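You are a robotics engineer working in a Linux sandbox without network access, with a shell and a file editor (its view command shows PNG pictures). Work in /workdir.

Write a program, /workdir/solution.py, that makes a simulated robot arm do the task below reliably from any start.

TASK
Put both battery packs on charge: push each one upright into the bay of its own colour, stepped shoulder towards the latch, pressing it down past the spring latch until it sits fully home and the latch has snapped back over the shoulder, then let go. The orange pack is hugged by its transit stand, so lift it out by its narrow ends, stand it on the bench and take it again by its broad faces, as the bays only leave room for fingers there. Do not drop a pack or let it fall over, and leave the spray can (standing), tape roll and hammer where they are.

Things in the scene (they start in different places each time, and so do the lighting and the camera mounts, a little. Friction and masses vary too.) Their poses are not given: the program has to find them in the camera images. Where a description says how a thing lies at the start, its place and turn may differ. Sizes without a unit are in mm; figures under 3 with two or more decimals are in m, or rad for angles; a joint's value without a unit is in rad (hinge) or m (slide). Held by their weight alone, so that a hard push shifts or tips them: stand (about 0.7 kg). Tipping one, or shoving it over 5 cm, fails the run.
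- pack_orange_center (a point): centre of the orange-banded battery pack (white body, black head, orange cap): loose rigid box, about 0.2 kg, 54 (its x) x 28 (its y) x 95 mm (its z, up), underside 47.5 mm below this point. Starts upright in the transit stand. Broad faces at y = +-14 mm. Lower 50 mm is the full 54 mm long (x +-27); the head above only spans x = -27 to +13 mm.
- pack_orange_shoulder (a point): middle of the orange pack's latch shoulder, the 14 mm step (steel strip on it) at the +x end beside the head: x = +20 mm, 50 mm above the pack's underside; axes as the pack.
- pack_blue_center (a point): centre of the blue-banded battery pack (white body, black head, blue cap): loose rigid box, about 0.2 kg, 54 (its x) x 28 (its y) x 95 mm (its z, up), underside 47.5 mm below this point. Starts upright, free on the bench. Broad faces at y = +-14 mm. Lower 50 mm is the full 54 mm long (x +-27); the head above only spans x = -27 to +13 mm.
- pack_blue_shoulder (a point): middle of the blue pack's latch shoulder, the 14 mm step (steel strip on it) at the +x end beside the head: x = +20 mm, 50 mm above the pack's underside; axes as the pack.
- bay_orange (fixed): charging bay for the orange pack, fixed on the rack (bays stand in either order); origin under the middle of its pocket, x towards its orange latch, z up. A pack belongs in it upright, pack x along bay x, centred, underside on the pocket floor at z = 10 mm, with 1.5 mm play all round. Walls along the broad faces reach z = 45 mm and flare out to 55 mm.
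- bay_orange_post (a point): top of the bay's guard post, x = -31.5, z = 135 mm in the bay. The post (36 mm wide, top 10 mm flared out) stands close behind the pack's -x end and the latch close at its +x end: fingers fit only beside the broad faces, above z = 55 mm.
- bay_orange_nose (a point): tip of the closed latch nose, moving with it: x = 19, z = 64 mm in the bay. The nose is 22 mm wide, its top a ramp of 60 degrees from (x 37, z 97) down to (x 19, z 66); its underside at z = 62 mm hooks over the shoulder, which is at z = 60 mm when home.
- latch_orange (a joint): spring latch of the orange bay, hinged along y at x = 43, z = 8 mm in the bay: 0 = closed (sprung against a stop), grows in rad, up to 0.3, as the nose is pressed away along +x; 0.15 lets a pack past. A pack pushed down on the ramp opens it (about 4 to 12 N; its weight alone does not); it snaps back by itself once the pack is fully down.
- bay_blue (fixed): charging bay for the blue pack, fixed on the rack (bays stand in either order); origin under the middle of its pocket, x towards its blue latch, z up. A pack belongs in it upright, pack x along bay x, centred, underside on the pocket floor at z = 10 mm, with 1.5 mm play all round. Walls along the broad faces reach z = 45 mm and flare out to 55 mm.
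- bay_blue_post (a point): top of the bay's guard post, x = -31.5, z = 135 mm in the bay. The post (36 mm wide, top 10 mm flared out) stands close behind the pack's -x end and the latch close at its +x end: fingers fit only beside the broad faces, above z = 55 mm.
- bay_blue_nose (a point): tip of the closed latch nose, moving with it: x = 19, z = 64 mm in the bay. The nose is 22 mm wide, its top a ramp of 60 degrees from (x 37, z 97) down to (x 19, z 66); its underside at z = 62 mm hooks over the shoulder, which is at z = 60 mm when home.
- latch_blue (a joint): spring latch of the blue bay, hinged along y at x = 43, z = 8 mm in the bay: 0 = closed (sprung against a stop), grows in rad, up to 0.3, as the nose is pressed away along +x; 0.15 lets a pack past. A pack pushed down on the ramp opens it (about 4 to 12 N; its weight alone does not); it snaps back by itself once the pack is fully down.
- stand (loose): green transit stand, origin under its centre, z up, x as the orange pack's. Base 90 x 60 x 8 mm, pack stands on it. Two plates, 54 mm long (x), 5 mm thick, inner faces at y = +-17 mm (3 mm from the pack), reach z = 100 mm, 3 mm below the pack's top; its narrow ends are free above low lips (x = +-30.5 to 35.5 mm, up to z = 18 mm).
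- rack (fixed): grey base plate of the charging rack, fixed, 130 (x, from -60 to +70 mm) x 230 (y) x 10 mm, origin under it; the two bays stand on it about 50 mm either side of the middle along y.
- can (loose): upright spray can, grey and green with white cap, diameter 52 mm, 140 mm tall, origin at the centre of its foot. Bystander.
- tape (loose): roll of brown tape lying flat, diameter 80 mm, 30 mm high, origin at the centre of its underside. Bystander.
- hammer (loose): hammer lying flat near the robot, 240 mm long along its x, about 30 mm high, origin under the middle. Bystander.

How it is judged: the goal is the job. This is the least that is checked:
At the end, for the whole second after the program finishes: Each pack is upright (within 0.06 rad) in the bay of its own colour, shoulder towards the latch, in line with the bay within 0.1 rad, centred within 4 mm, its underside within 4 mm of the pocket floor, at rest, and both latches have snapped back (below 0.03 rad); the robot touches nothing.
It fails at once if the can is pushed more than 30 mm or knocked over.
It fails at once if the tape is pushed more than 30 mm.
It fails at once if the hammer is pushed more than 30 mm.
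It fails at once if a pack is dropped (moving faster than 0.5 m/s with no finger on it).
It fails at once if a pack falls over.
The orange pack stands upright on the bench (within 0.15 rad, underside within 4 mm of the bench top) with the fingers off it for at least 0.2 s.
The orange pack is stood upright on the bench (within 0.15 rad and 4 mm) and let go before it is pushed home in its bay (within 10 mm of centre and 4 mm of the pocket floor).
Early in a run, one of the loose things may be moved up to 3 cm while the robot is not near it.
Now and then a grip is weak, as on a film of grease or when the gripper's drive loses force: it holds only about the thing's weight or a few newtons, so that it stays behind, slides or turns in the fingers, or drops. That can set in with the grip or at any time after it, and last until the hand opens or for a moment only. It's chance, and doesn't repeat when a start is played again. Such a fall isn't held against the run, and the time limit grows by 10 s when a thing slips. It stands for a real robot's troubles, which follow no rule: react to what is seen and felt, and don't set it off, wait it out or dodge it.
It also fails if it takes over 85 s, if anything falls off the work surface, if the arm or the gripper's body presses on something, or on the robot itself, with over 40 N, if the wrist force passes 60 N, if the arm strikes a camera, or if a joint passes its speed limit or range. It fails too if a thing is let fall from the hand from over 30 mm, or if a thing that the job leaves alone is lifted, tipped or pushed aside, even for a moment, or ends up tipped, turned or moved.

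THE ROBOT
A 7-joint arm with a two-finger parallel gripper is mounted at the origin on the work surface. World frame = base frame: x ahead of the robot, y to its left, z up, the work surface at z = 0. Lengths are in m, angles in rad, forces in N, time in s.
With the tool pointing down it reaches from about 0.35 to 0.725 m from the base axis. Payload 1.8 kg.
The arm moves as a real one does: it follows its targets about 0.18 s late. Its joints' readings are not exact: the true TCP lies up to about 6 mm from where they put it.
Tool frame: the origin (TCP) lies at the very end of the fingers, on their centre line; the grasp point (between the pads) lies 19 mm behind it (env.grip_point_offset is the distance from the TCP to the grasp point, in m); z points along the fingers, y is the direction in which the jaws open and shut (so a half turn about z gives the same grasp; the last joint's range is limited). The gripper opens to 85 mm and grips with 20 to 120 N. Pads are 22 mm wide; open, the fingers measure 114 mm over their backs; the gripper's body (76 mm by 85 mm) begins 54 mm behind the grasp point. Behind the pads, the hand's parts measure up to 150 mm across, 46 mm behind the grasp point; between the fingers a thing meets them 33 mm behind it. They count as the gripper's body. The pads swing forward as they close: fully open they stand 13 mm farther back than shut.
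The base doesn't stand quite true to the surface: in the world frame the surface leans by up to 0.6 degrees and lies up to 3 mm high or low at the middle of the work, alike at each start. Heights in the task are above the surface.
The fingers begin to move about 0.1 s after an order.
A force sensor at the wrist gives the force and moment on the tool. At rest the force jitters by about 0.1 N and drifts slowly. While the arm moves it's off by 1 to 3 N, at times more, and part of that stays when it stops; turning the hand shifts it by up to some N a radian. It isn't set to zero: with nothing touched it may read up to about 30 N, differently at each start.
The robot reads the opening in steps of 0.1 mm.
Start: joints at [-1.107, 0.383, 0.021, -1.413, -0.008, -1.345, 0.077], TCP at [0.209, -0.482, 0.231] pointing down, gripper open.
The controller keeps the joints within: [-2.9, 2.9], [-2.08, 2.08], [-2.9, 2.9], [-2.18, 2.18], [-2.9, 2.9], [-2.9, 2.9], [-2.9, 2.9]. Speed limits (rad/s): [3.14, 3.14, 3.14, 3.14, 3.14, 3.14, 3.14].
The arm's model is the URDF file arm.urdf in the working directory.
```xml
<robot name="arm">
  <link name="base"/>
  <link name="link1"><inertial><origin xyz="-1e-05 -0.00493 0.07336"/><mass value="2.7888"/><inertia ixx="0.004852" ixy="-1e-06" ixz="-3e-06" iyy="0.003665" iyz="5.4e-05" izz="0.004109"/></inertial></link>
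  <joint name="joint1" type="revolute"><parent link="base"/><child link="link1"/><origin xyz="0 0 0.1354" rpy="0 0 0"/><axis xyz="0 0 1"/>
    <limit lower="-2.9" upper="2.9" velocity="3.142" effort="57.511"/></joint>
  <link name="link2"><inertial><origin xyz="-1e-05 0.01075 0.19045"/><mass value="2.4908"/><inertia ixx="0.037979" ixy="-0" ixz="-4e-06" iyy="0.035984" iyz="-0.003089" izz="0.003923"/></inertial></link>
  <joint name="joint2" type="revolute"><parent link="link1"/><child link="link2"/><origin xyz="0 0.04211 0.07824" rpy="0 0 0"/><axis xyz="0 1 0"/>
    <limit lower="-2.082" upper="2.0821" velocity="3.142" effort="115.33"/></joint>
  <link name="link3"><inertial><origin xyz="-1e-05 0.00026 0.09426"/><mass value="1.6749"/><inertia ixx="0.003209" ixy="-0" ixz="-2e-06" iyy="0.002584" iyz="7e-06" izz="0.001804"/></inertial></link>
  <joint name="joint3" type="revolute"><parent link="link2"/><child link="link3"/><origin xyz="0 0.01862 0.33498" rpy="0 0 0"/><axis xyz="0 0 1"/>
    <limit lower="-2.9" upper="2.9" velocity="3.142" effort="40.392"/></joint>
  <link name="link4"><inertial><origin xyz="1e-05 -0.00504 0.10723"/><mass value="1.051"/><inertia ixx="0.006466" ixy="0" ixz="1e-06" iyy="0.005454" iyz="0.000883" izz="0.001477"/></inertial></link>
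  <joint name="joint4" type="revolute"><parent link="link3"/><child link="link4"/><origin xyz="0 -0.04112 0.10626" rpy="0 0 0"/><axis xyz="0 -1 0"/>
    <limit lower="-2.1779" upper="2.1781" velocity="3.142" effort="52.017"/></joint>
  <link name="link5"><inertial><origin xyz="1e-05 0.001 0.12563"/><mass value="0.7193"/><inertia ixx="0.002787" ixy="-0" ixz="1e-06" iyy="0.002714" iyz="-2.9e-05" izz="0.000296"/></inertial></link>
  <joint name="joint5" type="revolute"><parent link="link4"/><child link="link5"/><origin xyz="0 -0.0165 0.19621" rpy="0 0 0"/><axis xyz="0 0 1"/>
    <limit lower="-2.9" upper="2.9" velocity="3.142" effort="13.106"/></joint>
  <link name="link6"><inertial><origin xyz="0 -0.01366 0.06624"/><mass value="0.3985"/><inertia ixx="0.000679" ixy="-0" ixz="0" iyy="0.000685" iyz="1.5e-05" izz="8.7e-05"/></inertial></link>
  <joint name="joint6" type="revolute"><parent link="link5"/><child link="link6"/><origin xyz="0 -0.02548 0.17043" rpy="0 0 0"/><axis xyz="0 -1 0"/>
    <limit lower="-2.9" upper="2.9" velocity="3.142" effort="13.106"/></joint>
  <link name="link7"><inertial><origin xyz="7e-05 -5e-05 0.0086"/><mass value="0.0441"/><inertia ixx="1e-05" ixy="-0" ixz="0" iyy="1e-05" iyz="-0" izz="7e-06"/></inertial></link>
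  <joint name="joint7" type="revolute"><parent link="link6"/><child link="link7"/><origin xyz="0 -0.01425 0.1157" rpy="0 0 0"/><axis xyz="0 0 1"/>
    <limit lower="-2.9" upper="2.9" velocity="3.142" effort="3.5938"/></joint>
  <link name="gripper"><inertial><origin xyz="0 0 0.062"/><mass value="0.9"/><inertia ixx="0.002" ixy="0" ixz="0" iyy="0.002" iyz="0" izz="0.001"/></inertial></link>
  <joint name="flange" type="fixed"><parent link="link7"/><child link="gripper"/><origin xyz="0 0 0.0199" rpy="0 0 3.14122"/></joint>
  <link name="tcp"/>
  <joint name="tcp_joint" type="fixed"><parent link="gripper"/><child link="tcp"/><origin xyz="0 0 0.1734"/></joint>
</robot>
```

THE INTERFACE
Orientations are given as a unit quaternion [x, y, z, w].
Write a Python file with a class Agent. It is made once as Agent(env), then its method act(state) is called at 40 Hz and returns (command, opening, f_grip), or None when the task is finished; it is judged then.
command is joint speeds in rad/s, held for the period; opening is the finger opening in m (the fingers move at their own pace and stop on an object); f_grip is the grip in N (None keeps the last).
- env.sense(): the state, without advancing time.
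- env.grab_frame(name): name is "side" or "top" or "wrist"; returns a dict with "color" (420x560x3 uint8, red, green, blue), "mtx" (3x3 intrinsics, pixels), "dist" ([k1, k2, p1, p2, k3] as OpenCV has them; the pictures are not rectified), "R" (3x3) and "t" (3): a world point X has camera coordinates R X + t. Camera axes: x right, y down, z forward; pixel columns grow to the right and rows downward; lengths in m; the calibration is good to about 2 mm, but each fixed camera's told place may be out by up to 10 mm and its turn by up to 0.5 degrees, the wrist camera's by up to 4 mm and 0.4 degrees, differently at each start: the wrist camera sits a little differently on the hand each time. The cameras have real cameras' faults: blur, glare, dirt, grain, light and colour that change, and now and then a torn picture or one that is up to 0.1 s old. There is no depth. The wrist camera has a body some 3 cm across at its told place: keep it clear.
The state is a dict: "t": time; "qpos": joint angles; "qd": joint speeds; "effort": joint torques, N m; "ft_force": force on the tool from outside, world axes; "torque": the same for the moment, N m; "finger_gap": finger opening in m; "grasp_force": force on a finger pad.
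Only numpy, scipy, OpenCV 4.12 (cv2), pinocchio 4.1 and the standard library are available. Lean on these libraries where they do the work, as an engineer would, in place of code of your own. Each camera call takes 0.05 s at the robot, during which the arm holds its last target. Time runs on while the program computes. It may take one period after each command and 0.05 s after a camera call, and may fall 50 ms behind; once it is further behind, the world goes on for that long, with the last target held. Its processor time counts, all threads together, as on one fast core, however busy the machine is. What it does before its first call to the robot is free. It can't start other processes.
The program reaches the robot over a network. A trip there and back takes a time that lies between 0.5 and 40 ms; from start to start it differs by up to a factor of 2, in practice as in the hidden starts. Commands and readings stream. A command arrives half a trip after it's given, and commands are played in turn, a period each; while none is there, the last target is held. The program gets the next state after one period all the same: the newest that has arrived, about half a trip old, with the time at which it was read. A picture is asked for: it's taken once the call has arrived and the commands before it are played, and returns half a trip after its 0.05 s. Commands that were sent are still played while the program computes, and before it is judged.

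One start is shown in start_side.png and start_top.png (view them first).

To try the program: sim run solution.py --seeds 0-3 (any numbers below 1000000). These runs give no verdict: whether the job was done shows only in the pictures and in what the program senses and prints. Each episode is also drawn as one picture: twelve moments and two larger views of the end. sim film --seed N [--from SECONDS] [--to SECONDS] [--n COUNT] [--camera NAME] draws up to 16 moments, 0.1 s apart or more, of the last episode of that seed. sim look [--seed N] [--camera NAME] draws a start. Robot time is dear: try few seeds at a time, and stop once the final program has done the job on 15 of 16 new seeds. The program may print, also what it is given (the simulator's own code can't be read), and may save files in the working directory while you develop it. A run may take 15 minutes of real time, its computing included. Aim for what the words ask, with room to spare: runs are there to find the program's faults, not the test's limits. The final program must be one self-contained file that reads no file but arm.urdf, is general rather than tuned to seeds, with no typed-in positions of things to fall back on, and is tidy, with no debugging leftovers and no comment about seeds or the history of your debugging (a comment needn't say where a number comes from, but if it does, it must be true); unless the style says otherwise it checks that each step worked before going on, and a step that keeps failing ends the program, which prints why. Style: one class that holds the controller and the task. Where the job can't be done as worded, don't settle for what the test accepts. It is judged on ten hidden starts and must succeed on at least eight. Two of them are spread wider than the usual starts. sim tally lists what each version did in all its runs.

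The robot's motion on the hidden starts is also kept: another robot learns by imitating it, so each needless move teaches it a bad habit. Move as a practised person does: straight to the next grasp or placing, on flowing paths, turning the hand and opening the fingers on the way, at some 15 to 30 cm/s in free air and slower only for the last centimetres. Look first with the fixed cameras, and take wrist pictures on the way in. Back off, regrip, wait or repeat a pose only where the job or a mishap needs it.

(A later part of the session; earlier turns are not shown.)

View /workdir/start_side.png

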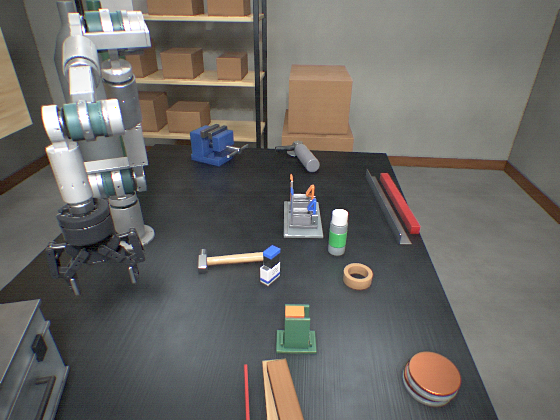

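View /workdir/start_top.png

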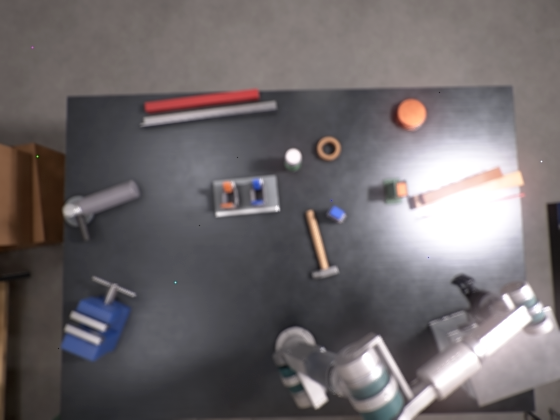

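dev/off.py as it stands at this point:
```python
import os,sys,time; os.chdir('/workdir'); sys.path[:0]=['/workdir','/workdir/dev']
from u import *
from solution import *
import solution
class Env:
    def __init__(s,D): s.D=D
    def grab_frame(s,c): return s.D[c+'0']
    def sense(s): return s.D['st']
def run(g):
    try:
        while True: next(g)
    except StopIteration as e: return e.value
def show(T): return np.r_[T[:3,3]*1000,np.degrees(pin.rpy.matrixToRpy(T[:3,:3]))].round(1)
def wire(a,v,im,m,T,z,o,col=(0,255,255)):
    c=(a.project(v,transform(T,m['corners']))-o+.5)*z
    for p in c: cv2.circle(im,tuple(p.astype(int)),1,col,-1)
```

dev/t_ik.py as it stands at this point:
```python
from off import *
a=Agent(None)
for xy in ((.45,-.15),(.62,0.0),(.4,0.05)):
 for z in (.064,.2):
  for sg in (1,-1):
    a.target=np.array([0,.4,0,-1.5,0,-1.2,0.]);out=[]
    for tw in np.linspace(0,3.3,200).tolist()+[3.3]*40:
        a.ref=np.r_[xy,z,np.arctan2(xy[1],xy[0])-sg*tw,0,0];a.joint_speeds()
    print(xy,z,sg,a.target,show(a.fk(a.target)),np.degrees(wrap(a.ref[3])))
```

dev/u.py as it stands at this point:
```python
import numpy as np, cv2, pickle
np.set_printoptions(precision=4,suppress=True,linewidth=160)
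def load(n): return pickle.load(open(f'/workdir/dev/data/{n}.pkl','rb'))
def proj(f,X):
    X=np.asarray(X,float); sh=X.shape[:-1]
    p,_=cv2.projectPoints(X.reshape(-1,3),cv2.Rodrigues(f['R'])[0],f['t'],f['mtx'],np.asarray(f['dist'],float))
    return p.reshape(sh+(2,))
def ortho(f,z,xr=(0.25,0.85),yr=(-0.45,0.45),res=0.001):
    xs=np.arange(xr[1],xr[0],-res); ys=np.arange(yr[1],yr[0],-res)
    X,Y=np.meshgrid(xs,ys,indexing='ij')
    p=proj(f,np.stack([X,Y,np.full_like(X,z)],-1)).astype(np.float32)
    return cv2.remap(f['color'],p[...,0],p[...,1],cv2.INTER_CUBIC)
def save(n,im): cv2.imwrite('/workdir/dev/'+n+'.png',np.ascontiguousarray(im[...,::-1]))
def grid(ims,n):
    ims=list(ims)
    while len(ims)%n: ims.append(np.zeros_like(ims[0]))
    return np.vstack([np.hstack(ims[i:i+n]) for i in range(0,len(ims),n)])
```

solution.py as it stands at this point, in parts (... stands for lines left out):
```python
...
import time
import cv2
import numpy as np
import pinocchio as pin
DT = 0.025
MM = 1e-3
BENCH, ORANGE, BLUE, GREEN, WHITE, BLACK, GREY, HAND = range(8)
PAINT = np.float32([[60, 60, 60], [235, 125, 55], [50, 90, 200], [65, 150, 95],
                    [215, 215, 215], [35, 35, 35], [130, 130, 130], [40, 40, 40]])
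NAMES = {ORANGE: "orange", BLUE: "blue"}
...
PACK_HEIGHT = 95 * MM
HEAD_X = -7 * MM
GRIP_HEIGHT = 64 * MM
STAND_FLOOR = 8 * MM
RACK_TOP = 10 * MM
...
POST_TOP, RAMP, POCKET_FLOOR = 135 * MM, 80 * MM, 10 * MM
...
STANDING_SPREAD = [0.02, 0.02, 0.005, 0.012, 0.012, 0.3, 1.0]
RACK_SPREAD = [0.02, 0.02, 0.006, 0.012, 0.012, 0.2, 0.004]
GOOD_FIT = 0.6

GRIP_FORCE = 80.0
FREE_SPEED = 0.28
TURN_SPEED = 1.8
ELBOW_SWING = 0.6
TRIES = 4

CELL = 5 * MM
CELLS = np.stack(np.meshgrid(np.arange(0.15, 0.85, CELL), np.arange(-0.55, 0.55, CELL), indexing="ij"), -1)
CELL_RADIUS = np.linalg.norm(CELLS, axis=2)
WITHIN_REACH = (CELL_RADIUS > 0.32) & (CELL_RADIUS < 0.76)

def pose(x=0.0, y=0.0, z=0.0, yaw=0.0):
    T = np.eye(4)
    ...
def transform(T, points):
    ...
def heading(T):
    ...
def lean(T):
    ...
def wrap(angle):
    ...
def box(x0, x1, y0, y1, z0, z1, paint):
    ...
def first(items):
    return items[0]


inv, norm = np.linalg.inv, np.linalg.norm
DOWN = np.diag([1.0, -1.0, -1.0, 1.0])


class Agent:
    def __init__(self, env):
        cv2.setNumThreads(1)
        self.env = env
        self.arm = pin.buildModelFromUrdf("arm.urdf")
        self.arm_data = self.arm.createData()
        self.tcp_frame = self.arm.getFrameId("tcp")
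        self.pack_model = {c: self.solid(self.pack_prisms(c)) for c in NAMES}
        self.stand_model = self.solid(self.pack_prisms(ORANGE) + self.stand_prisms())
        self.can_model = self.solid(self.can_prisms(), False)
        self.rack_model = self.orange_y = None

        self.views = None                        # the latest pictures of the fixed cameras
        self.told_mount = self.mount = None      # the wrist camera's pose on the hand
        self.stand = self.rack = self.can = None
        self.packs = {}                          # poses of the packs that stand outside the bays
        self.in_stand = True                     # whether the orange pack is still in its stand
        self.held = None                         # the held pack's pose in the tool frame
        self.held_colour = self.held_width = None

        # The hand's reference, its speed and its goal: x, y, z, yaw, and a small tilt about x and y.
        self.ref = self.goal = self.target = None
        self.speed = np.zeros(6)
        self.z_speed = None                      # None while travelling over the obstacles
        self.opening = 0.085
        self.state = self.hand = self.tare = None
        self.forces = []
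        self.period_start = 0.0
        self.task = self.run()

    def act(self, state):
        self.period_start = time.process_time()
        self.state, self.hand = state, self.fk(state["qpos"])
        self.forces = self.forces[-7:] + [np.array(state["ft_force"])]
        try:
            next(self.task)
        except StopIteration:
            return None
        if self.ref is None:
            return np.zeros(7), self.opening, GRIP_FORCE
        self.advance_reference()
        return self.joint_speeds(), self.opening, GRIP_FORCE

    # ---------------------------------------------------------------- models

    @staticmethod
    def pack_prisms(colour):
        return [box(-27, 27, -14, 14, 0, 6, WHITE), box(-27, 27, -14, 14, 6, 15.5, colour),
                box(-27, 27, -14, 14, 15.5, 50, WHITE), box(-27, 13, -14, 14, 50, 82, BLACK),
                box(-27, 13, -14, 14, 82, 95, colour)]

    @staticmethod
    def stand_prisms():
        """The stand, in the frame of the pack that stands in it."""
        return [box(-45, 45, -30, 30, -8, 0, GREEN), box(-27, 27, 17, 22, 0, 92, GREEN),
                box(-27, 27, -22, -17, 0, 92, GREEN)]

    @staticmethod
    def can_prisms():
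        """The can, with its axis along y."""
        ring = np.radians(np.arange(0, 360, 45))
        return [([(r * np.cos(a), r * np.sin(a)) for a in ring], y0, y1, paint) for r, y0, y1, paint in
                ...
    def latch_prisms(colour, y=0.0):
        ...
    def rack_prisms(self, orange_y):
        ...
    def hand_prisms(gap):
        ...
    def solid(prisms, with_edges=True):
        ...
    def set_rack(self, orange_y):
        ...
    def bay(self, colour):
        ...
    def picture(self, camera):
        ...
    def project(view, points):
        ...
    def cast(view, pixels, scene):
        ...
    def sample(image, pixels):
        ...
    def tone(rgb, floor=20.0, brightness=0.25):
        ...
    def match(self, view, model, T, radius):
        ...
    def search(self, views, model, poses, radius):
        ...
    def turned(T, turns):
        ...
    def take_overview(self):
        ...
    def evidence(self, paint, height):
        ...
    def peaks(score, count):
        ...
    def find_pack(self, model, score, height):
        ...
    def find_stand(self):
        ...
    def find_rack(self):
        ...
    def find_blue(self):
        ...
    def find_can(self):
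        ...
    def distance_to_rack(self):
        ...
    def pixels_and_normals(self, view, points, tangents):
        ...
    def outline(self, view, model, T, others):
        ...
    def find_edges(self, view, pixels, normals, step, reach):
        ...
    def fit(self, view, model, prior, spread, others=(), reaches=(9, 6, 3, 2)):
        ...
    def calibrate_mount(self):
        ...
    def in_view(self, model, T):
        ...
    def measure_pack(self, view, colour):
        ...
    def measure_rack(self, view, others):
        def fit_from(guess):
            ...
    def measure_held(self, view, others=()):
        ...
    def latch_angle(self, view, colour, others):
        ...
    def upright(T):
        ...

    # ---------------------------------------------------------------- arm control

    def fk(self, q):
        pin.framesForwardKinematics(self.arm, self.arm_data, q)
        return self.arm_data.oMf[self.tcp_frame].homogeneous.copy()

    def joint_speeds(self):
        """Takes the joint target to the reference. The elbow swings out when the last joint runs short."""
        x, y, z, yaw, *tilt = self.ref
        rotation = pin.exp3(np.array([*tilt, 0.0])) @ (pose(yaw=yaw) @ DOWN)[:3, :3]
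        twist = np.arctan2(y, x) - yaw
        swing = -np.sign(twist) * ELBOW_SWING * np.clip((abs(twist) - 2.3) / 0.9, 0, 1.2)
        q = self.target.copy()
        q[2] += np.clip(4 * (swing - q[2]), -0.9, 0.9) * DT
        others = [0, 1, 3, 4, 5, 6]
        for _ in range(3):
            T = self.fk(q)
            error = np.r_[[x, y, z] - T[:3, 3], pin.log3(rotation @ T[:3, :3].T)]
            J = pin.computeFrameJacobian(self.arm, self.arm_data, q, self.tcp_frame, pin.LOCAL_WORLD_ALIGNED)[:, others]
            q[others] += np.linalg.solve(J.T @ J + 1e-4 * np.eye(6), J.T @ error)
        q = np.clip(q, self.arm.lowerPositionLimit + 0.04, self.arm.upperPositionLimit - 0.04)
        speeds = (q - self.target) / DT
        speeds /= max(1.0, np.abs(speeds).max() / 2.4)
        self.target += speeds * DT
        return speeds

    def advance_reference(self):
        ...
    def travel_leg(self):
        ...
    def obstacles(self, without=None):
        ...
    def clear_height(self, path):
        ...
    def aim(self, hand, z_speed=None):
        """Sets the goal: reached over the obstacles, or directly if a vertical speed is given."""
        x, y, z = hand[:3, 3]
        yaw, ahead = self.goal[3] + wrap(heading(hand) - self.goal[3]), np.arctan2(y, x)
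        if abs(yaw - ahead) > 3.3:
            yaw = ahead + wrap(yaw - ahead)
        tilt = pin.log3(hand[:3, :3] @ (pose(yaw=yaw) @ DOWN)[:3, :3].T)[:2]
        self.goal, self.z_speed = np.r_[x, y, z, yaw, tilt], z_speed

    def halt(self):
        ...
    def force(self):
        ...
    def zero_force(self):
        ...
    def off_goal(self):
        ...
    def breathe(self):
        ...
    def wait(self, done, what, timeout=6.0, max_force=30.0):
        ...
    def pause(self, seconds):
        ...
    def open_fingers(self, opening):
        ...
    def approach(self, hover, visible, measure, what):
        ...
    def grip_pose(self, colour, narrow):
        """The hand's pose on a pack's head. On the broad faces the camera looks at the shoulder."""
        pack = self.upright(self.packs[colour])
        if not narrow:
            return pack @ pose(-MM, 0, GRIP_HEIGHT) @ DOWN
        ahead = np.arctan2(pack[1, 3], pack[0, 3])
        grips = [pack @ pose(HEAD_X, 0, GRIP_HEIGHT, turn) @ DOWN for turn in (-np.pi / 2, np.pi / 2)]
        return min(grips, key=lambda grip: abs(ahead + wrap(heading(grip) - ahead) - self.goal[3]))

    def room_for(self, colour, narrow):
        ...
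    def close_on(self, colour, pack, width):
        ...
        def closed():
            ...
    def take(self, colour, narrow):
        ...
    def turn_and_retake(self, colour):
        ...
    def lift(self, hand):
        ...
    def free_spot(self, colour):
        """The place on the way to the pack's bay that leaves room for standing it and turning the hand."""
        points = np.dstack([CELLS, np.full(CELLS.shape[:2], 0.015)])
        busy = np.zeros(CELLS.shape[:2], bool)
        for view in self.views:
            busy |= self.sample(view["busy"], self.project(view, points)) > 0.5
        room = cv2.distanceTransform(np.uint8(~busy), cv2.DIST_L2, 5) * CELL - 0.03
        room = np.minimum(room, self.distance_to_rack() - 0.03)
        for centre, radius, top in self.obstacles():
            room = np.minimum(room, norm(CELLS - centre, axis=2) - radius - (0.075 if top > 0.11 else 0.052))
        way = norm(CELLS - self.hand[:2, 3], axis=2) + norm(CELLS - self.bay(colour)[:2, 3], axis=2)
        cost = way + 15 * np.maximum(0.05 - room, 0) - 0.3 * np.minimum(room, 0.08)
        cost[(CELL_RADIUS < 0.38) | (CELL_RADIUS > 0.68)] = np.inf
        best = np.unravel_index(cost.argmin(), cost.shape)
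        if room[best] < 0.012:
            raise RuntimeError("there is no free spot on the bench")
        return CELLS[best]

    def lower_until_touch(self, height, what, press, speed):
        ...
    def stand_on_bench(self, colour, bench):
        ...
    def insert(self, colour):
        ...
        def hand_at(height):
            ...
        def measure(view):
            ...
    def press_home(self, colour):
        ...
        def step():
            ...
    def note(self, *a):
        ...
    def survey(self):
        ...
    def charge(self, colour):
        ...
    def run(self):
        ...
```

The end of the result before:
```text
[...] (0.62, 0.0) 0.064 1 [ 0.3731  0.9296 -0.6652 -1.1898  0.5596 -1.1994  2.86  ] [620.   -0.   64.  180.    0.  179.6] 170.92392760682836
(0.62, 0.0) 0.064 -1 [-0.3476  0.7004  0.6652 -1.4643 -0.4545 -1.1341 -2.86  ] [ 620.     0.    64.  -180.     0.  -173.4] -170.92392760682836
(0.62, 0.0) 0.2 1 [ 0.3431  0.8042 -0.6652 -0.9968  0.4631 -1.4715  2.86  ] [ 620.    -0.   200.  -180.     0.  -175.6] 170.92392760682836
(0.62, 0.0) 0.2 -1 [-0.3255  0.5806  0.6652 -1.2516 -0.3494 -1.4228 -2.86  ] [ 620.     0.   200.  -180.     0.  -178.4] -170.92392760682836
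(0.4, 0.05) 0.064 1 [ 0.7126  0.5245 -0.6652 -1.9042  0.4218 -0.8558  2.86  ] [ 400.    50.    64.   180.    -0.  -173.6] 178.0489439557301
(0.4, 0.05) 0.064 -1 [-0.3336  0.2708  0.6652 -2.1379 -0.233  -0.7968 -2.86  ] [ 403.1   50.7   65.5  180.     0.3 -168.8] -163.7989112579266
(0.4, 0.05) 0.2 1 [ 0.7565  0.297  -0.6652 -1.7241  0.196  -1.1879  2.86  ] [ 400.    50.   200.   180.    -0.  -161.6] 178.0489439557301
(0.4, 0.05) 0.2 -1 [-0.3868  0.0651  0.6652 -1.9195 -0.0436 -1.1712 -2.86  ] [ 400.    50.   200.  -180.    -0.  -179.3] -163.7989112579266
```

```bash
cd /workdir/dev; cat > t_ik.py <<'E'
from off import *
a=Agent(None);a.arm.lowerPositionLimit[[3,6]]=-9;a.arm.upperPositionLimit[6]=9
for xy in ((.42,0),(.5,0),(.65,0.0)):
 for z in (.064,.15,.22):
  for sg in (1,-1):
    out=[]
    for sw in (0,.6,.9,1.2,1.5):
        solution.ELBOW_SWING=sw*0.9/(np.pi-2.3)
        a.target=np.array([0,.4,0,-1.5,0,-1.2,0.])
        for tw in np.linspace(0,np.pi,100).tolist()+[np.pi]*80:
            a.ref=np.r_[xy,z,np.arctan2(xy[1],xy[0])-sg*tw,0,0];a.joint_speeds()
        out.append(a.target[[6,3]].round(2))
    print(xy,z,sg,*out,a.target.round(2))
E
python3 t_ik.py
```

```text
(0.42, 0) 0.064 1 [ 3.23 -1.98] [ 2.88 -1.87] [ 2.65 -1.82] [ 2.41 -1.78] [ 2.2  -1.76] [ 0.78  1.21 -1.5  -1.76  1.23 -1.44  2.2 ]
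(0.42, 0) 0.064 -1 [-3.05 -1.98] [-2.8  -2.09] [-2.67 -2.13] [-2.53 -2.17] [-2.33 -2.21] [-1.04  0.49  1.5  -2.21 -0.6  -0.99 -2.33]
(0.42, 0) 0.15 1 [ 3.23 -1.87] [ 3.01 -1.77] [ 2.83 -1.72] [ 2.6  -1.69] [ 2.35 -1.66] [ 0.82  1.   -1.5  -1.66  1.01 -1.46  2.35]
(0.42, 0) 0.15 -1 [-3.05 -1.87] [-2.92 -1.96] [-2.85 -2.  ] [-2.78 -2.03] [-2.66 -2.06] [-1.14  0.22  1.5  -2.06 -0.25 -1.08 -2.66]
(0.42, 0) 0.22 1 [ 3.23 -1.74] [ 3.07 -1.65] [ 2.93 -1.61] [ 2.72 -1.57] [ 2.47 -1.55] [ 0.84  0.86 -1.5  -1.55  0.86 -1.53  2.47]
(0.42, 0) 0.22 -1 [-3.05 -1.74] [-2.97 -1.83] [-2.94 -1.87] [-2.91 -1.9 ] [-2.88 -1.91] [-1.25  0.03  1.5  -1.91 -0.03 -1.23 -2.88]
(0.5, 0) 0.064 1 [ 3.22 -1.74] [ 2.86 -1.62] [ 2.65 -1.57] [ 2.46 -1.54] [ 2.31 -1.52] [ 0.67  1.28 -1.5  -1.52  1.28 -1.51  2.31]
(0.5, 0) 0.064 -1 [-3.07 -1.74] [-2.77 -1.86] [-2.62 -1.91] [-2.45 -1.95] [-2.26 -1.98] [-0.93  0.75  1.5  -1.98 -0.81 -1.22 -2.26]
(0.5, 0) 0.15 1 [ 3.22 -1.63] [ 2.95 -1.53] [ 2.77 -1.48] [ 2.58 -1.45] [ 2.41 -1.43] [ 0.67  1.12 -1.5  -1.43  1.11 -1.57  2.41]
(0.5, 0) 0.15 -1 [-3.07 -1.63] [-2.86 -1.74] [-2.75 -1.79] [-2.62 -1.83] [-2.44 -1.86] [-0.96  0.54  1.5  -1.86 -0.57 -1.29 -2.44]
(0.5, 0) 0.22 1 [ 3.22 -1.51] [ 2.99 -1.41] [ 2.84 -1.37] [ 2.67 -1.33] [ 2.49 -1.31] [ 0.66  1.   -1.5  -1.31  1.   -1.65  2.49]
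(0.5, 0) 0.22 -1 [-3.07 -1.51] [-2.9  -1.61] [-2.81 -1.66] [-2.71 -1.7 ] [-2.56 -1.73] [-0.99  0.43  1.5  -1.73 -0.43 -1.4  -2.56]
(0.65, 0.0) 0.064 1 [ 3.2 -1.2] [ 2.91 -1.08] [ 2.77 -1.03] [ 2.66 -1.  ] [ 2.59 -0.99] [ 0.43  1.38 -1.5  -0.99  1.37 -1.62  2.59]
(0.65, 0.0) 0.064 -1 [-3.08 -1.2 ] [-2.79 -1.33] [-2.65 -1.39] [-2.51 -1.43] [-2.39 -1.46] [-0.69  1.07  1.5  -1.46 -1.06 -1.56 -2.39]
(0.65, 0.0) 0.15 1 [ 3.2  -1.08] [ 2.95 -0.96] [ 2.84 -0.92] [ 2.73 -0.89] [ 2.65 -0.88] [ 0.39  1.25 -1.5  -0.88  1.28 -1.72  2.65]
(0.65, 0.0) 0.15 -1 [-3.08 -1.08] [-2.84 -1.21] [-2.72 -1.26] [-2.59 -1.31] [-2.47 -1.34] [-0.67  0.93  1.5  -1.34 -0.93 -1.65 -2.47]
(0.65, 0.0) 0.22 1 [ 3.2  -0.94] [ 2.99 -0.82] [ 2.89 -0.78] [ 2.79 -0.75] [ 2.72 -0.74] [ 0.34  1.17 -1.5  -0.74  1.24 -1.82  2.72]
(0.65, 0.0) 0.22 -1 [-3.08 -0.94] [-2.87 -1.06] [-2.76 -1.12] [-2.65 -1.17] [-2.53 -1.2 ] [-0.63  0.85  1.5  -1.2  -0.87 -1.76 -2.53]
```

```bash
cd /workdir; python3 - <<'E'
s=open('solution.py').read()
s=s.replace('''        twist = np.arctan2(y, x) - yaw
        swing = -np.sign(twist) * ELBOW_SWING * np.clip((abs(twist) - 2.3) / 0.9, 0, 1.2)
''','''        twist = max(self.twist(self.ref), self.twist(self.goal), key=abs)
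        swing = -np.sign(twist) * np.clip(2.2 * (abs(twist) - 2.65), 0, 1.25)
''').replace("ELBOW_SWING = 0.6\n","")
s=s.replace('''    def joint_speeds(self):''','''    @staticmethod
    def twist(place):
        """About the angle that the last joint takes for the hand's x, y, z and yaw, with the elbow up."""
        return np.arctan2(place[1], place[0]) - place[3] + 0.08

    def joint_speeds(self):''')
s=s.replace('''        x, y, z = hand[:3, 3]
        yaw, ahead = self.goal[3] + wrap(heading(hand) - self.goal[3]), np.arctan2(y, x)
        if abs(yaw - ahead) > 3.3:
            yaw = ahead + wrap(yaw - ahead)
        tilt = pin.log3(hand[:3, :3] @ (pose(yaw=yaw) @ DOWN)[:3, :3].T)[:2]
        self.goal, self.z_speed = np.r_[x, y, z, yaw, tilt], z_speed
''','''        tilt = pin.log3(hand[:3, :3] @ (pose(yaw=heading(hand)) @ DOWN)[:3, :3].T)[:2]
        self.goal, self.z_speed = np.r_[hand[:3, 3], self.yaw_for(hand), tilt], z_speed

    def yaw_for(self, hand):
        """The hand's yaw, in the turn nearest to the present goal that the last joint allows."""
        yaw = self.goal[3] + wrap(heading(hand) - self.goal[3])
        twist = self.twist([*hand[:3, 3], yaw])
        limit = 3.3 if abs(yaw - self.goal[3]) < 0.5 else np.pi
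        return yaw if abs(twist) < limit else yaw + twist - wrap(twist)
''')
s=s.replace('''        ahead = np.arctan2(pack[1, 3], pack[0, 3])
''','').replace("abs(ahead + wrap(heading(grip) - ahead) - self.goal[3])","abs(self.yaw_for(grip) - self.goal[3])").replace("CELL_RADIUS < 0.38","CELL_RADIUS < 0.39")
open('solution.py','w').write(s)
E
cat > dev/wrap.txt <<'E'


# ---- development logging only
import pickle, traceback
def _show(T): return np.r_[T[:3,3]*1000,np.degrees(pin.rpy.matrixToRpy(T[:3,:3]))].round(1).tolist()
_Base=Agent
class Agent(_Base):
    def __init__(s,env):
        s.L=[];s.F=[];s.fits=[];s.msgs=[];super().__init__(env)
    def note(s,*a): s.msgs.append('%.2f '%s.state['t']+' '.join(str(_show(x)) if isinstance(x,np.ndarray) and x.shape==(4,4) else '%.3f'%x if isinstance(x,float) else str(x) for x in a))
    def picture(s,c):
        v=super().picture(c);v['i']=len(s.F);s.F.append({**{k:v[k] for k in v if k!='rgb'},'cam':c,'time':s.state['t'],'st':s.state});return v
    def fit(s,view,model,prior,spread,others=(),*a,**k):
        r=super().fit(view,model,prior,spread,others,*a,**k)
        name=[n for n,m in (('stand',s.stand_model),('rack',s.rack_model),('orange',s.pack_model[ORANGE]),('blue',s.pack_model[BLUE]),('other',model)) if m is model][0]
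        held=name in('orange','blue') and s.held is not None
        s.fits.append((view['i'],name,model,prior,spread,others,r))
        s.note('  fit',view['i'],name+('(hand)' if held else ''),'q=%.2f'%r[0],DOWN@inv(view['hand'])@r[1] if held else r[1],'give %.4f'%r[2],'off %.1f z %.0f'%(1e3*s.off_goal(),1e3*s.hand[2,3]));return r
    def wait(s,done,what,*a,**k):
        if not s.L or what!=s.L[-1]['what']: s.note(what)
        s.what=what
        return super().wait(done,what,*a,**k)
    def act(s,st):
        try: r=super().act(st)
        except Exception: s.note(traceback.format_exc());print(s.msgs[-1]);r=None
        s.L.append(dict(st,what=getattr(s,'what',''),hand=s.hand,ref=None if s.ref is None else s.ref.copy(),tare=s.tare,opening=s.opening,held=s.held is not None,cpu=time.process_time()-s.period_start))
        if r is None:
            f='/workdir/dev/data/r_%d.pkl'%int(time.time()*1e6)
            s.note('mount',s.mount@inv(s.told_mount),'half spacing',s.orange_y*1000)
            pickle.dump(dict(L=s.L,F=s.F,fits=s.fits,msgs=s.msgs,mount=s.mount,told=s.told_mount),open(f,'wb'));print(f)
        return r
E
cat > dev/go.sh <<'E'
#!/bin/bash
cd /workdir; cat solution.py dev/wrap.txt > dev/logged.py
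sim run dev/logged.py --seeds $1 > dev/last.log 2>&1; grep -v "r_[0-9]*.pkl" dev/last.log | grep -v "printed:"
python3 - <<'P'
import re,os
for b in re.split(r'(?m)^(?=seed \d+:)',open('/workdir/dev/last.log').read()):
    m=re.match(r'seed (\d+):.*?(/workdir/dev/data/r_\d+.pkl)',b,re.S)
    if m: os.rename(m[2],f'/workdir/dev/data/run_{m[1]}.pkl')
P
E
chmod +x dev/go.sh; echo 'import sys,pickle
for s in sys.argv[1:]: print("== seed",s);print("\n".join(pickle.load(open(f"/workdir/dev/data/run_{s}.pkl","rb"))["msgs"]))' > dev/msg.py
dev/go.sh 5; python3 dev/msg.py 5
```

```text
seed 5: ran (16.32 s, 0.09 s of it while the program computed)
  peaks (forces smoothed over 0.04 s; joint_speed as a share of its limit): {'wrist_N': 12.27, 'joint_speed': 0.59}
    Giving up: timed out while turning the hand round the orange pack
seed 5 drawn, picture: /workdir/pics/film_20_5.png
1 run
== seed 5
0.96 reaching for the orange pack
2.18   fit 3 stand q=0.77 [538.1, -333.1, 9.0, -0.5, -0.0, -7.4] give 0.0000 off 107.5 z 175
2.30   fit 3 stand q=0.77 [538.1, -333.2, 9.1, -0.5, -0.0, -7.4] give 0.0000 off 73.0 z 168
2.45   fit 3 stand q=0.77 [538.1, -333.2, 9.1, -0.5, -0.0, -7.4] give 0.0000 off 43.9 z 162
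2.75   fit 4 stand q=0.94 [528.4, -333.2, 7.5, -0.1, 0.7, -7.7] give 0.0000 off 7.9 z 152
2.87   fit 5 stand q=0.96 [528.5, -333.0, 7.0, -0.0, 0.7, -7.8] give 0.0000 off 6.9 z 142
3.99 closing the fingers
4.34 lifting the pack
4.72   fit 6 orange(hand) q=0.95 [-6.7, 5.6, -68.0, 0.4, 0.6, 89.6] give 0.0000 off 176.4 z 86
4.72 standing the orange pack on the bench
5.72   fit 7 orange(hand) q=0.97 [-6.2, 6.2, -66.4, 0.5, 0.6, 89.8] give 0.0000 off 75.8 z 193
7.48 opening the fingers
7.71 turning the hand round the orange pack
8.93   fit 8 orange q=1.00 [421.5, -193.9, -0.8, -0.1, 0.7, -5.7] give 0.0000 off 11.0 z 63
14.97 mount [-1.8, -1.3, -1.0, -0.0, -0.0, 0.0] half spacing 50.000
```

View /workdir/pics/film_20_5.png

```bash
cd /workdir/dev; cat > tr.py <<'E'
import sys
from u import *
np.set_printoptions(precision=1,suppress=True,linewidth=200,floatmode='fixed')
D=load('run_'+sys.argv[1]);a,b=map(float,sys.argv[2:4]);n=int(sys.argv[4]) if len(sys.argv)>4 else 2
for l in [l for l in D['L'] if a<=l['t']<=b and l['ref'] is not None][::n]:
    print('%.2f'%l['t'],'ref',l['ref'][:3]*1e3,'%.1f'%np.degrees(l['ref'][3]),'err',(l['hand'][:3,3]-l['ref'][:3])*1e3,'F',l['ft_force']-l['tare'],'gap %.1f g %.0f'%(l['finger_gap']*1e3,l['grasp_force']),l['what'][:14])
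E
python3 tr.py 5 0.9 10.5 3
```

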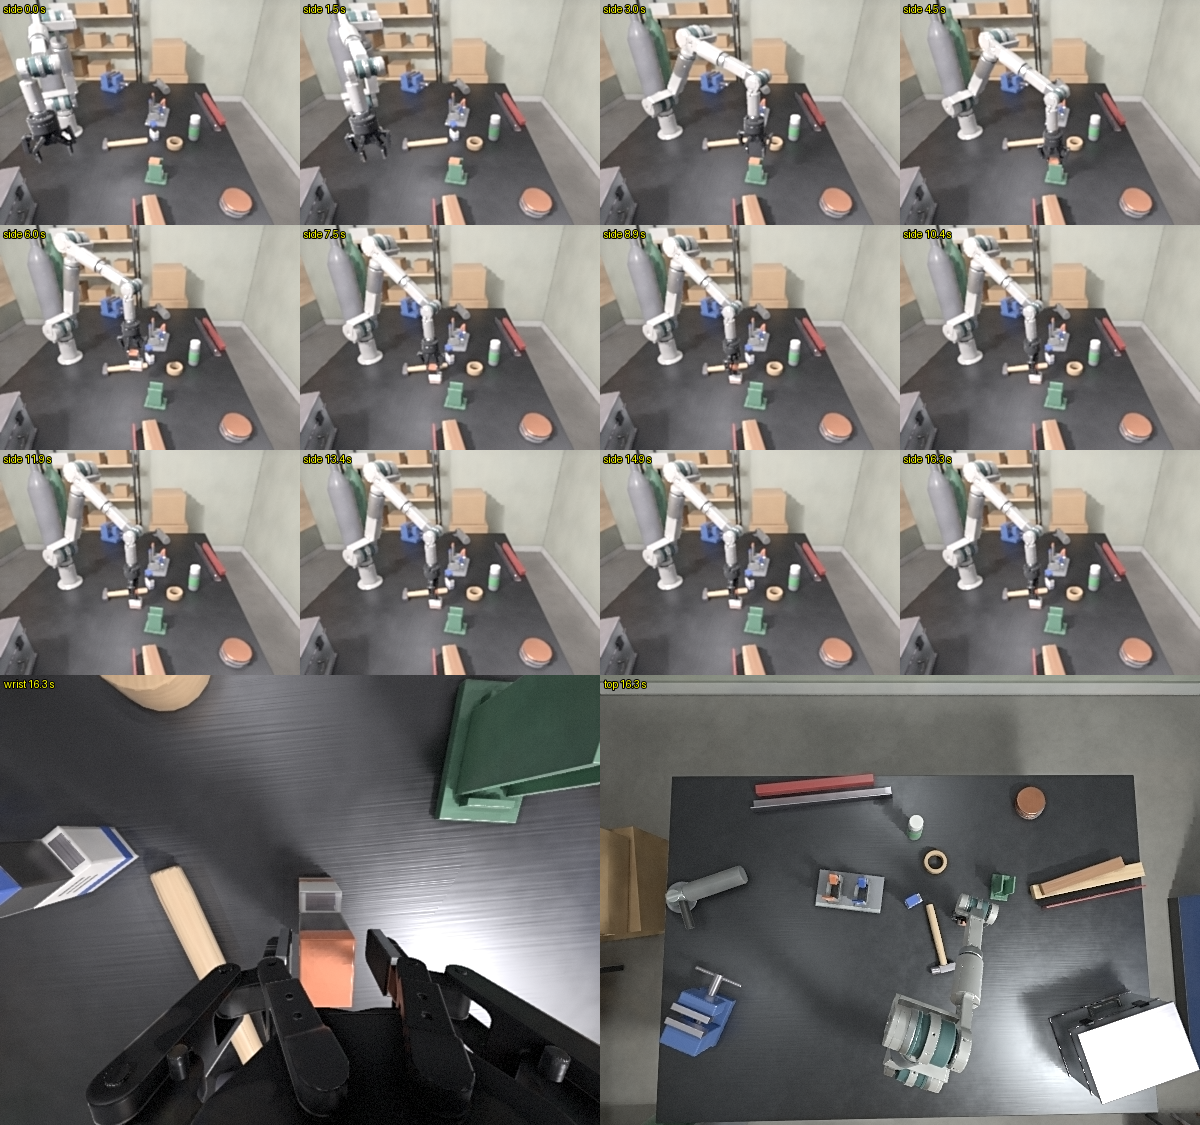

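```text
0.96 ref [ 212.9 -478.8  230.0] -66.8 err [-0.5 -0.2  0.7] F [-0.2  0.1  0.1] gap 85.1 g 0 reaching for t
1.03 ref [ 217.5 -476.6  225.4] -68.7 err [-5.0 -2.4  5.2] F [-0.3 -0.0  0.3] gap 85.1 g 0 reaching for t
1.11 ref [ 226.6 -472.2  220.8] -71.4 err [-14.3  -7.1   9.9] F [-0.9 -0.1  0.7] gap 84.5 g 0 reaching for t
1.18 ref [ 240.2 -465.6  216.3] -73.9 err [-27.2 -15.6  14.7] F [-0.9  0.3  1.3] gap 75.1 g 0 reaching for t
1.26 ref [ 258.2 -456.9  211.8] -76.3 err [-40.7 -23.3  17.4] F [-1.9  0.1  0.5] gap 64.6 g 0 reaching for t
1.33 ref [ 277.1 -447.7  207.4] -78.7 err [-51.2 -28.0  19.2] F [-1.0  1.1 -0.4] gap 58.1 g 0 reaching for t
1.41 ref [ 296.0 -438.6  203.0] -80.9 err [-57.2 -31.3  19.9] F [ 0.8 -2.3 -0.1] gap 58.0 g 0 reaching for t
1.48 ref [ 314.9 -429.4  198.6] -83.1 err [-59.0 -32.6  20.1] F [ 0.6 -0.4 -0.7] gap 58.0 g 0 reaching for t
1.56 ref [ 333.8 -420.3  194.1] -85.3 err [-59.5 -33.1  20.1] F [ 2.0  0.2 -1.5] gap 58.0 g 0 reaching for t
1.63 ref [ 352.7 -411.1  189.7] -87.3 err [-60.3 -33.6  20.1] F [ 0.4  2.1 -0.7] gap 58.0 g 0 reaching for t
1.71 ref [ 371.6 -402.0  185.3] -89.3 err [-60.9 -32.9  19.3] F [ 0.4 -1.0  0.2] gap 58.0 g 0 reaching for t
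1.78 ref [ 390.5 -392.8  180.8] -91.1 err [-61.8 -31.7  17.9] F [-1.1 -1.6 -0.2] gap 58.0 g 0 reaching for t
1.86 ref [ 409.4 -383.6  176.4] -92.9 err [-62.1 -31.8  17.7] F [0.9 0.1 0.2] gap 58.0 g 0 reaching for t
1.93 ref [ 428.3 -374.5  172.0] -94.5 err [-62.2 -31.9  17.7] F [ 0.9  0.6 -0.1] gap 58.0 g 0 reaching for t
2.01 ref [ 447.2 -365.3  167.5] -96.0 err [-62.1 -31.9  17.8] F [ 1.2 -0.0  1.5] gap 58.0 g 0 reaching for t
2.08 ref [ 466.1 -356.2  163.1] -97.4 err [-62.1 -32.0  17.8] F [3.5 0.9 2.2] gap 58.0 g 0 reaching for t
2.16 ref [ 483.9 -347.5  158.7] -98.7 err [-60.9 -31.5  17.8] F [ 1.4 -0.1  1.5] gap 58.0 g 0 reaching for t
2.33 ref [ 498.4 -340.5  154.6] -99.4 err [-32.8 -18.7  12.2] F [-0.2 -1.5 -1.2] gap 58.0 g 0 reaching for t
2.40 ref [ 509.5 -335.1  151.9] -99.8 err [-29.0 -13.4  11.8] F [1.6 0.6 0.3] gap 58.0 g 0 reaching for t
2.48 ref [ 519.2 -332.2  151.3] -99.3 err [-33.4 -15.7  10.5] F [-0.2 -2.6  0.6] gap 58.0 g 0 reaching for t
2.55 ref [ 526.6 -332.2  149.0] -98.2 err [-31.5 -12.5   9.7] F [ 0.2 -0.7 -0.3] gap 58.0 g 0 reaching for t
2.62 ref [ 529.4 -332.2  141.9] -97.7 err [-22.9  -6.8  14.7] F [1.6 1.5 0.8] gap 58.0 g 0 reaching for t
2.70 ref [ 530.4 -332.2  134.4] -97.5 err [-13.4  -2.9  19.9] F [ 1.9 -0.1  1.4] gap 58.0 g 0 reaching for t
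2.87 ref [ 529.3 -332.2  129.0] -97.6 err [-1.7 -3.0 13.4] F [ 0.2  0.0 -0.7] gap 58.0 g 0 reaching for t
3.04 ref [ 525.1 -332.1  128.6] -97.7 err [ 2.8 -8.0  6.3] F [ 1.0 -0.8 -0.3] gap 58.0 g 0 reaching for t
3.12 ref [ 523.0 -332.1  124.7] -97.8 err [ 5.9 -7.2  9.1] F [ 1.0 -0.4  0.5] gap 58.0 g 0 reaching for t
3.19 ref [ 522.2 -332.0  117.9] -97.8 err [ 5.6 -6.2 12.9] F [ 0.5 -0.7  1.3] gap 58.0 g 0 reaching for t
3.27 ref [ 521.8 -332.0  111.2] -97.8 err [ 3.4 -4.2 15.4] F [-0.7  0.8  1.2] gap 58.0 g 0 reaching for t
3.34 ref [ 521.7 -332.0  104.4] -97.8 err [ 0.6 -3.2 18.1] F [-1.4  1.1  0.8] gap 58.0 g 0 reaching for t
3.42 ref [ 521.6 -332.0   97.7] -97.8 err [-0.2 -3.2 20.6] F [-1.2  0.5 -0.4] gap 58.0 g 0 reaching for t
3.49 ref [ 521.6 -332.0   90.9] -97.8 err [-0.7 -4.2 23.6] F [-1.2  0.1  0.0] gap 58.0 g 0 reaching for t
3.57 ref [ 521.6 -332.0   84.2] -97.8 err [-0.8 -4.5 24.7] F [0.6 0.1 0.3] gap 58.0 g 0 reaching for t
3.64 ref [ 521.5 -332.0   77.5] -97.8 err [-1.0 -4.2 24.3] F [-0.1  1.0 -0.7] gap 58.0 g 0 reaching for t
3.72 ref [ 521.5 -332.0   73.7] -97.8 err [-1.3 -4.5 20.9] F [ 0.8  1.2 -0.4] gap 58.0 g 0 reaching for t
3.79 ref [ 521.5 -332.0   72.1] -97.8 err [-1.4 -4.4 15.3] F [ 0.7 -0.4 -0.6] gap 58.0 g 0 reaching for t
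3.87 ref [ 521.5 -332.0   71.5] -97.8 err [-1.5 -4.2  9.8] F [ 0.8  0.3 -1.2] gap 58.0 g 0 reaching for t
3.94 ref [ 521.5 -332.0   71.2] -97.8 err [-1.6 -4.3  6.0] F [-0.4  0.4  0.1] gap 58.0 g 0 reaching for t
4.02 ref [ 521.5 -332.0   71.1] -97.8 err [-1.6 -4.4  3.7] F [ 0.6  0.7 -0.2] gap 58.0 g 0 closing the fi
4.09 ref [ 521.5 -332.0   71.0] -97.8 err [-1.5 -4.5  2.4] F [0.2 0.4 0.0] gap 58.0 g 0 closing the fi
4.17 ref [ 521.5 -332.0   71.0] -97.8 err [-1.5 -4.5  1.7] F [0.0 0.4 0.0] gap 54.5 g 0 closing the fi
4.24 ref [ 521.5 -332.0   71.0] -97.8 err [-1.3 -4.5  1.4] F [1.3 0.6 0.6] gap 43.5 g 0 closing the fi
4.32 ref [ 521.5 -332.0   71.0] -97.8 err [-0.6 -5.0  1.7] F [0.9 0.7 7.9] gap 38.6 g 85 closing the fi
4.39 ref [ 521.5 -332.0   75.1] -97.8 err [-0.6 -4.9 -2.4] F [0.4 0.3 3.2] gap 38.6 g 84 lifting the pa
4.47 ref [ 521.5 -332.0   85.4] -97.8 err [ -0.6  -4.9 -12.7] F [0.4 0.9 4.4] gap 38.6 g 84 lifting the pa
4.54 ref [ 521.5 -332.0  101.9] -97.8 err [ -0.7  -4.9 -29.2] F [0.7 0.4 4.2] gap 38.6 g 84 lifting the pa
4.62 ref [ 521.5 -332.0  120.7] -97.8 err [ -2.8  -2.7 -47.7] F [ 1.9  0.3 -4.0] gap 38.6 g 83 lifting the pa
4.69 ref [ 521.5 -332.0  139.4] -97.8 err [ -4.3  -1.7 -58.5] F [ 0.6  1.5 -4.0] gap 38.6 g 83 lifting the pa
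4.87 ref [ 521.5 -332.0  158.2] -97.8 err [ -3.6  -3.4 -41.1] F [-1.7  1.8 -0.3] gap 38.6 g 83 standing the o
4.94 ref [ 521.5 -332.0  174.5] -97.8 err [ -3.3  -3.8 -47.1] F [-0.9  1.2 -2.2] gap 38.6 g 83 standing the o
5.02 ref [ 520.5 -330.7  186.1] -97.2 err [ -2.7  -4.1 -48.2] F [-0.1  1.8 -3.7] gap 38.6 g 83 standing the o
5.09 ref [ 516.3 -325.4  191.7] -96.3 err [  1.0  -9.0 -39.9] F [ 0.0  2.5 -2.0] gap 38.6 g 83 standing the o
5.17 ref [ 508.9 -316.2  193.6] -95.9 err [  8.0 -19.2 -28.0] F [ 1.6 -0.0 -0.2] gap 38.6 g 83 standing the o
5.24 ref [ 498.4 -303.0  194.4] -95.7 err [ 17.8 -31.6 -17.5] F [-0.1 -0.4 -1.8] gap 38.6 g 83 standing the o
5.32 ref [ 485.5 -286.7  194.7] -95.7 err [ 28.0 -44.2  -7.9] F [ 1.7 -0.3 -1.0] gap 38.6 g 83 standing the o
5.39 ref [ 472.4 -270.3  194.9] -95.6 err [ 34.4 -51.9  -3.1] F [ 1.1  0.7 -3.1] gap 38.6 g 83 standing the o
5.47 ref [ 459.4 -253.9  194.3] -95.6 err [ 38.5 -55.4  -0.3] F [ 0.8  1.8 -3.4] gap 38.6 g 83 standing the o
5.54 ref [ 446.4 -237.5  188.1] -95.6 err [ 40.5 -57.2   7.3] F [ 1.0  0.8 -2.6] gap 38.6 g 83 standing the o
5.62 ref [ 435.0 -223.2  175.8] -95.6 err [ 39.7 -56.0  20.4] F [ 1.2  0.4 -2.2] gap 38.6 g 83 standing the o
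5.69 ref [ 425.9 -211.8  160.8] -95.6 err [ 35.7 -51.0  33.7] F [ 0.1 -0.4 -0.6] gap 38.6 g 83 standing the o
5.86 ref [ 419.0 -203.1  147.9] -95.7 err [ 18.3 -25.6  28.3] F [-1.2  0.4 -0.4] gap 38.6 g 83 standing the o
5.93 ref [ 415.0 -198.0  139.9] -95.8 err [ 17.3 -19.7  28.4] F [-0.3  2.8 -1.0] gap 38.6 g 83 standing the o
6.01 ref [ 413.6 -196.2  129.2] -95.8 err [ 11.9 -19.8  31.8] F [ 0.6 -2.8 -0.8] gap 38.6 g 83 standing the o
6.08 ref [ 413.0 -195.5  118.0] -95.8 err [  6.2 -15.3  34.2] F [ 0.0 -0.9 -1.4] gap 38.6 g 83 standing the o
6.16 ref [ 412.8 -195.1  106.7] -95.8 err [ 4.1 -9.7 36.4] F [ 1.5  0.1 -1.2] gap 38.6 g 83 standing the o
6.23 ref [ 412.7 -195.0   95.5] -95.8 err [ 2.6 -6.6 39.2] F [-0.6 -0.8 -0.7] gap 38.6 g 83 standing the o
6.31 ref [ 412.6 -195.0   84.2] -95.8 err [ 2.4 -3.3 40.1] F [-1.0  0.8 -2.2] gap 38.6 g 83 standing the o
6.38 ref [ 412.6 -194.9   76.6] -95.8 err [ 1.3 -4.0 36.9] F [ 0.2  0.0 -1.7] gap 38.6 g 83 standing the o
6.46 ref [ 412.6 -194.9   73.6] -95.8 err [ 0.8 -4.1 28.9] F [ 1.3 -1.0 -2.2] gap 38.6 g 83 standing the o
6.53 ref [ 412.6 -194.9   72.4] -95.8 err [ 0.1 -4.7 20.0] F [ 1.3 -0.9 -3.5] gap 38.6 g 83 standing the o
6.61 ref [ 412.6 -194.9   71.5] -95.8 err [-0.3 -5.5 13.4] F [ 0.8 -0.9 -2.6] gap 38.6 g 83 standing the o
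6.68 ref [ 412.6 -194.9   70.6] -95.8 err [-0.1 -4.5  9.1] F [ 1.0  0.0 -1.5] gap 38.6 g 83 standing the o
6.76 ref [ 412.6 -194.9   69.7] -95.8 err [-0.3 -4.5  6.7] F [ 0.5 -1.8 -1.5] gap 38.6 g 83 standing the o
6.83 ref [ 412.6 -194.9   68.8] -95.8 err [-0.3 -4.5  5.5] F [ 0.9 -1.2 -1.8] gap 38.6 g 83 standing the o
6.91 ref [ 412.6 -194.9   67.9] -95.8 err [-0.3 -4.0  4.7] F [ 0.8 -0.4 -1.7] gap 38.6 g 83 standing the o
6.98 ref [ 412.6 -194.9   67.0] -95.8 err [-0.4 -4.1  4.2] F [ 0.7 -0.7 -1.6] gap 38.6 g 83 standing the o
7.06 ref [ 412.6 -194.9   66.1] -95.8 err [-0.4 -3.8  4.0] F [ 0.5 -0.5 -1.1] gap 38.6 g 83 standing the o
7.13 ref [ 412.6 -194.9   65.2] -95.8 err [-0.4 -3.8  3.8] F [ 0.3 -1.1 -1.2] gap 38.6 g 83 standing the o
7.21 ref [ 412.6 -194.9   64.3] -95.8 err [-0.4 -3.8  3.7] F [ 0.2 -0.6 -1.1] gap 38.6 g 83 standing the o
7.28 ref [ 412.6 -194.9   63.4] -95.8 err [-0.4 -3.8  3.6] F [ 0.5 -1.1 -1.1] gap 38.6 g 83 standing the o
7.36 ref [ 412.6 -194.9   62.5] -95.8 err [-0.4 -3.8  3.6] F [ 0.6 -0.7 -1.1] gap 38.6 g 83 standing the o
7.43 ref [ 412.6 -194.9   61.6] -95.8 err [-0.4 -3.9  4.0] F [ 0.0 -0.4  2.9] gap 38.6 g 84 standing the o
7.51 ref [ 412.6 -194.9   65.5] -95.8 err [-0.3 -4.0 -0.0] F [-1.0  0.7  9.4] gap 38.6 g 85 opening the fi
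7.58 ref [ 412.6 -194.9   65.5] -95.8 err [-0.3 -4.0 -0.1] F [-1.9  0.7 13.0] gap 38.6 g 85 opening the fi
7.66 ref [ 412.6 -194.9   65.5] -95.8 err [ 0.6 -3.8 -0.6] F [ 0.4 -0.7  0.3] gap 42.3 g 0 opening the fi
7.73 ref [ 412.6 -194.9   65.5] -95.8 err [ 1.1 -4.6 -0.4] F [ 0.9 -1.4  0.8] gap 53.1 g 0 turning the ha
7.81 ref [ 415.3 -194.8   64.1] -94.5 err [-3.3 -3.5  0.6] F [ 1.1  0.5 -4.3] gap 64.1 g 0 turning the ha
7.88 ref [ 417.2 -194.7   63.5] -91.3 err [-5.4 -4.6  1.3] F [ 1.3 -1.3 -4.4] gap 68.0 g 0 turning the ha
7.96 ref [ 418.0 -194.6   63.3] -86.1 err [-7.1 -3.0  1.2] F [ 0.7 -0.1 -4.3] gap 68.0 g 0 turning the ha
8.03 ref [ 418.3 -194.6   63.2] -79.0 err [-6.2 -2.9  0.7] F [ 1.6  0.6 -4.5] gap 68.0 g 0 turning the ha
8.11 ref [ 418.5 -194.6   63.2] -71.3 err [-5.1 -3.4  0.4] F [ 1.8 -0.8 -4.4] gap 68.0 g 0 turning the ha
8.18 ref [ 418.5 -194.6   63.1] -63.6 err [-4.4 -3.9  0.2] F [ 1.2 -0.7 -4.3] gap 68.0 g 0 turning the ha
8.26 ref [ 418.5 -194.6   63.1] -55.8 err [-3.8 -3.5 -0.1] F [ 1.6  1.1 -4.3] gap 68.0 g 0 turning the ha
8.33 ref [ 418.6 -194.6   63.1] -48.1 err [-3.6 -3.7 -0.1] F [ 0.6  0.2 -3.7] gap 68.0 g 0 turning the ha
8.41 ref [ 418.6 -194.6   63.1] -40.4 err [-3.4 -3.5 -0.2] F [ 0.2  0.3 -5.8] gap 68.0 g 0 turning the ha
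8.48 ref [ 418.6 -194.6   63.1] -32.6 err [-3.3 -3.6 -0.2] F [-0.1 -0.4 -3.5] gap 68.0 g 0 turning the ha
8.56 ref [ 418.6 -194.6   63.1] -24.9 err [-3.2 -3.5 -0.2] F [ 1.2  1.6 -4.7] gap 68.0 g 0 turning the ha
8.63 ref [ 418.6 -194.6   63.1] -18.2 err [-3.2 -3.6 -0.2] F [-0.5  1.0 -3.9] gap 68.0 g 0 turning the ha
8.71 ref [ 418.6 -194.6   63.1] -12.8 err [-3.2 -3.6 -0.2] F [ 1.4 -2.2 -4.0] gap 68.0 g 0 turning the ha
8.78 ref [ 418.6 -194.6   63.1] -9.0 err [-3.2 -3.6 -0.2] F [ 1.2 -1.2 -3.5] gap 68.0 g 0 turning the ha
8.86 ref [ 418.6 -194.6   63.1] -7.0 err [-3.2 -3.6 -0.2] F [-0.8 -1.2 -3.9] gap 68.0 g 0 turning the ha
8.93 ref [ 419.1 -194.4   63.1] -6.2 err [-3.7 -3.8 -0.2] F [-0.5 -1.3 -2.6] gap 68.0 g 0 turning the ha
9.10 ref [ 419.9 -194.1   63.1] -5.9 err [-4.6 -4.1 -0.2] F [-2.1 -1.7 -3.7] gap 68.0 g 0 turning the ha
9.18 ref [ 420.3 -193.9   63.1] -5.8 err [-4.8 -4.3 -0.2] F [-1.6 -1.4 -3.1] gap 67.4 g 0 turning the ha
9.25 ref [ 420.4 -193.9   63.2] -5.8 err [-3.6 -4.2  0.0] F [-1.2 -1.8 -3.6] gap 57.4 g 0 turning the ha
9.32 ref [ 420.5 -193.8   63.2] -5.7 err [-2.6 -4.1  0.2] F [-0.6 -1.3 -3.3] gap 46.8 g 0 turning the ha
9.40 ref [ 420.5 -193.8   63.2] -5.7 err [-1.8 -4.0  0.3] F [-1.1 -1.5 -4.1] gap 46.0 g 0 turning the ha
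9.47 ref [ 420.5 -193.8   63.2] -5.7 err [-1.3 -3.9  0.4] F [-1.4 -1.9 -3.8] gap 46.0 g 0 turning the ha
9.55 ref [ 420.5 -193.8   63.2] -5.7 err [-1.0 -3.9  0.5] F [-1.2 -1.8 -4.0] gap 46.0 g 0 turning the ha
9.62 ref [ 420.5 -193.8   63.2] -5.7 err [-0.8 -3.8  0.5] F [-1.1 -1.8 -3.8] gap 46.0 g 0 turning the ha
9.70 ref [ 420.5 -193.8   63.2] -5.7 err [-0.7 -3.8  0.5] F [-1.1 -1.7 -3.8] gap 46.0 g 0 turning the ha
9.78 ref [ 420.5 -193.8   63.2] -5.7 err [-0.6 -3.8  0.5] F [-1.2 -1.8 -3.8] gap 46.0 g 0 turning the ha
9.85 ref [ 420.5 -193.8   63.2] -5.7 err [-0.6 -3.8  0.6] F [-1.1 -1.8 -3.7] gap 46.0 g 0 turning the ha
9.93 ref [ 420.5 -193.8   63.2] -5.7 err [-0.5 -3.8  0.6] F [-1.1 -1.6 -3.8] gap 46.0 g 0 turning the ha
10.00 ref [ 420.5 -193.8   63.2] -5.7 err [-0.5 -3.8  0.6] F [-1.2 -1.7 -3.8] gap 46.0 g 0 turning the ha
10.07 ref [ 420.5 -193.8   63.2] -5.7 err [-0.5 -3.8  0.6] F [-1.1 -1.9 -3.8] gap 46.0 g 0 turning the ha
10.15 ref [ 420.5 -193.8   63.2] -5.7 err [-0.5 -3.9  0.6] F [-1.1 -1.7 -3.9] gap 46.0 g 0 turning the ha
10.22 ref [ 420.5 -193.8   63.2] -5.7 err [-0.5 -3.9  0.6] F [-1.1 -1.8 -3.9] gap 46.0 g 0 turning the ha
10.30 ref [ 420.5 -193.8   63.2] -5.7 err [-0.5 -3.9  0.6] F [-1.1 -1.8 -4.0] gap 46.0 g 0 turning the ha
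10.38 ref [ 420.5 -193.8   63.2] -5.7 err [-0.5 -3.9  0.6] F [-1.1 -1.9 -3.9] gap 46.0 g 0 turning the ha
10.45 ref [ 420.5 -193.8   63.2] -5.7 err [-0.5 -3.9  0.6] F [-1.0 -1.7 -3.9] gap 46.0 g 0 turning the ha
```

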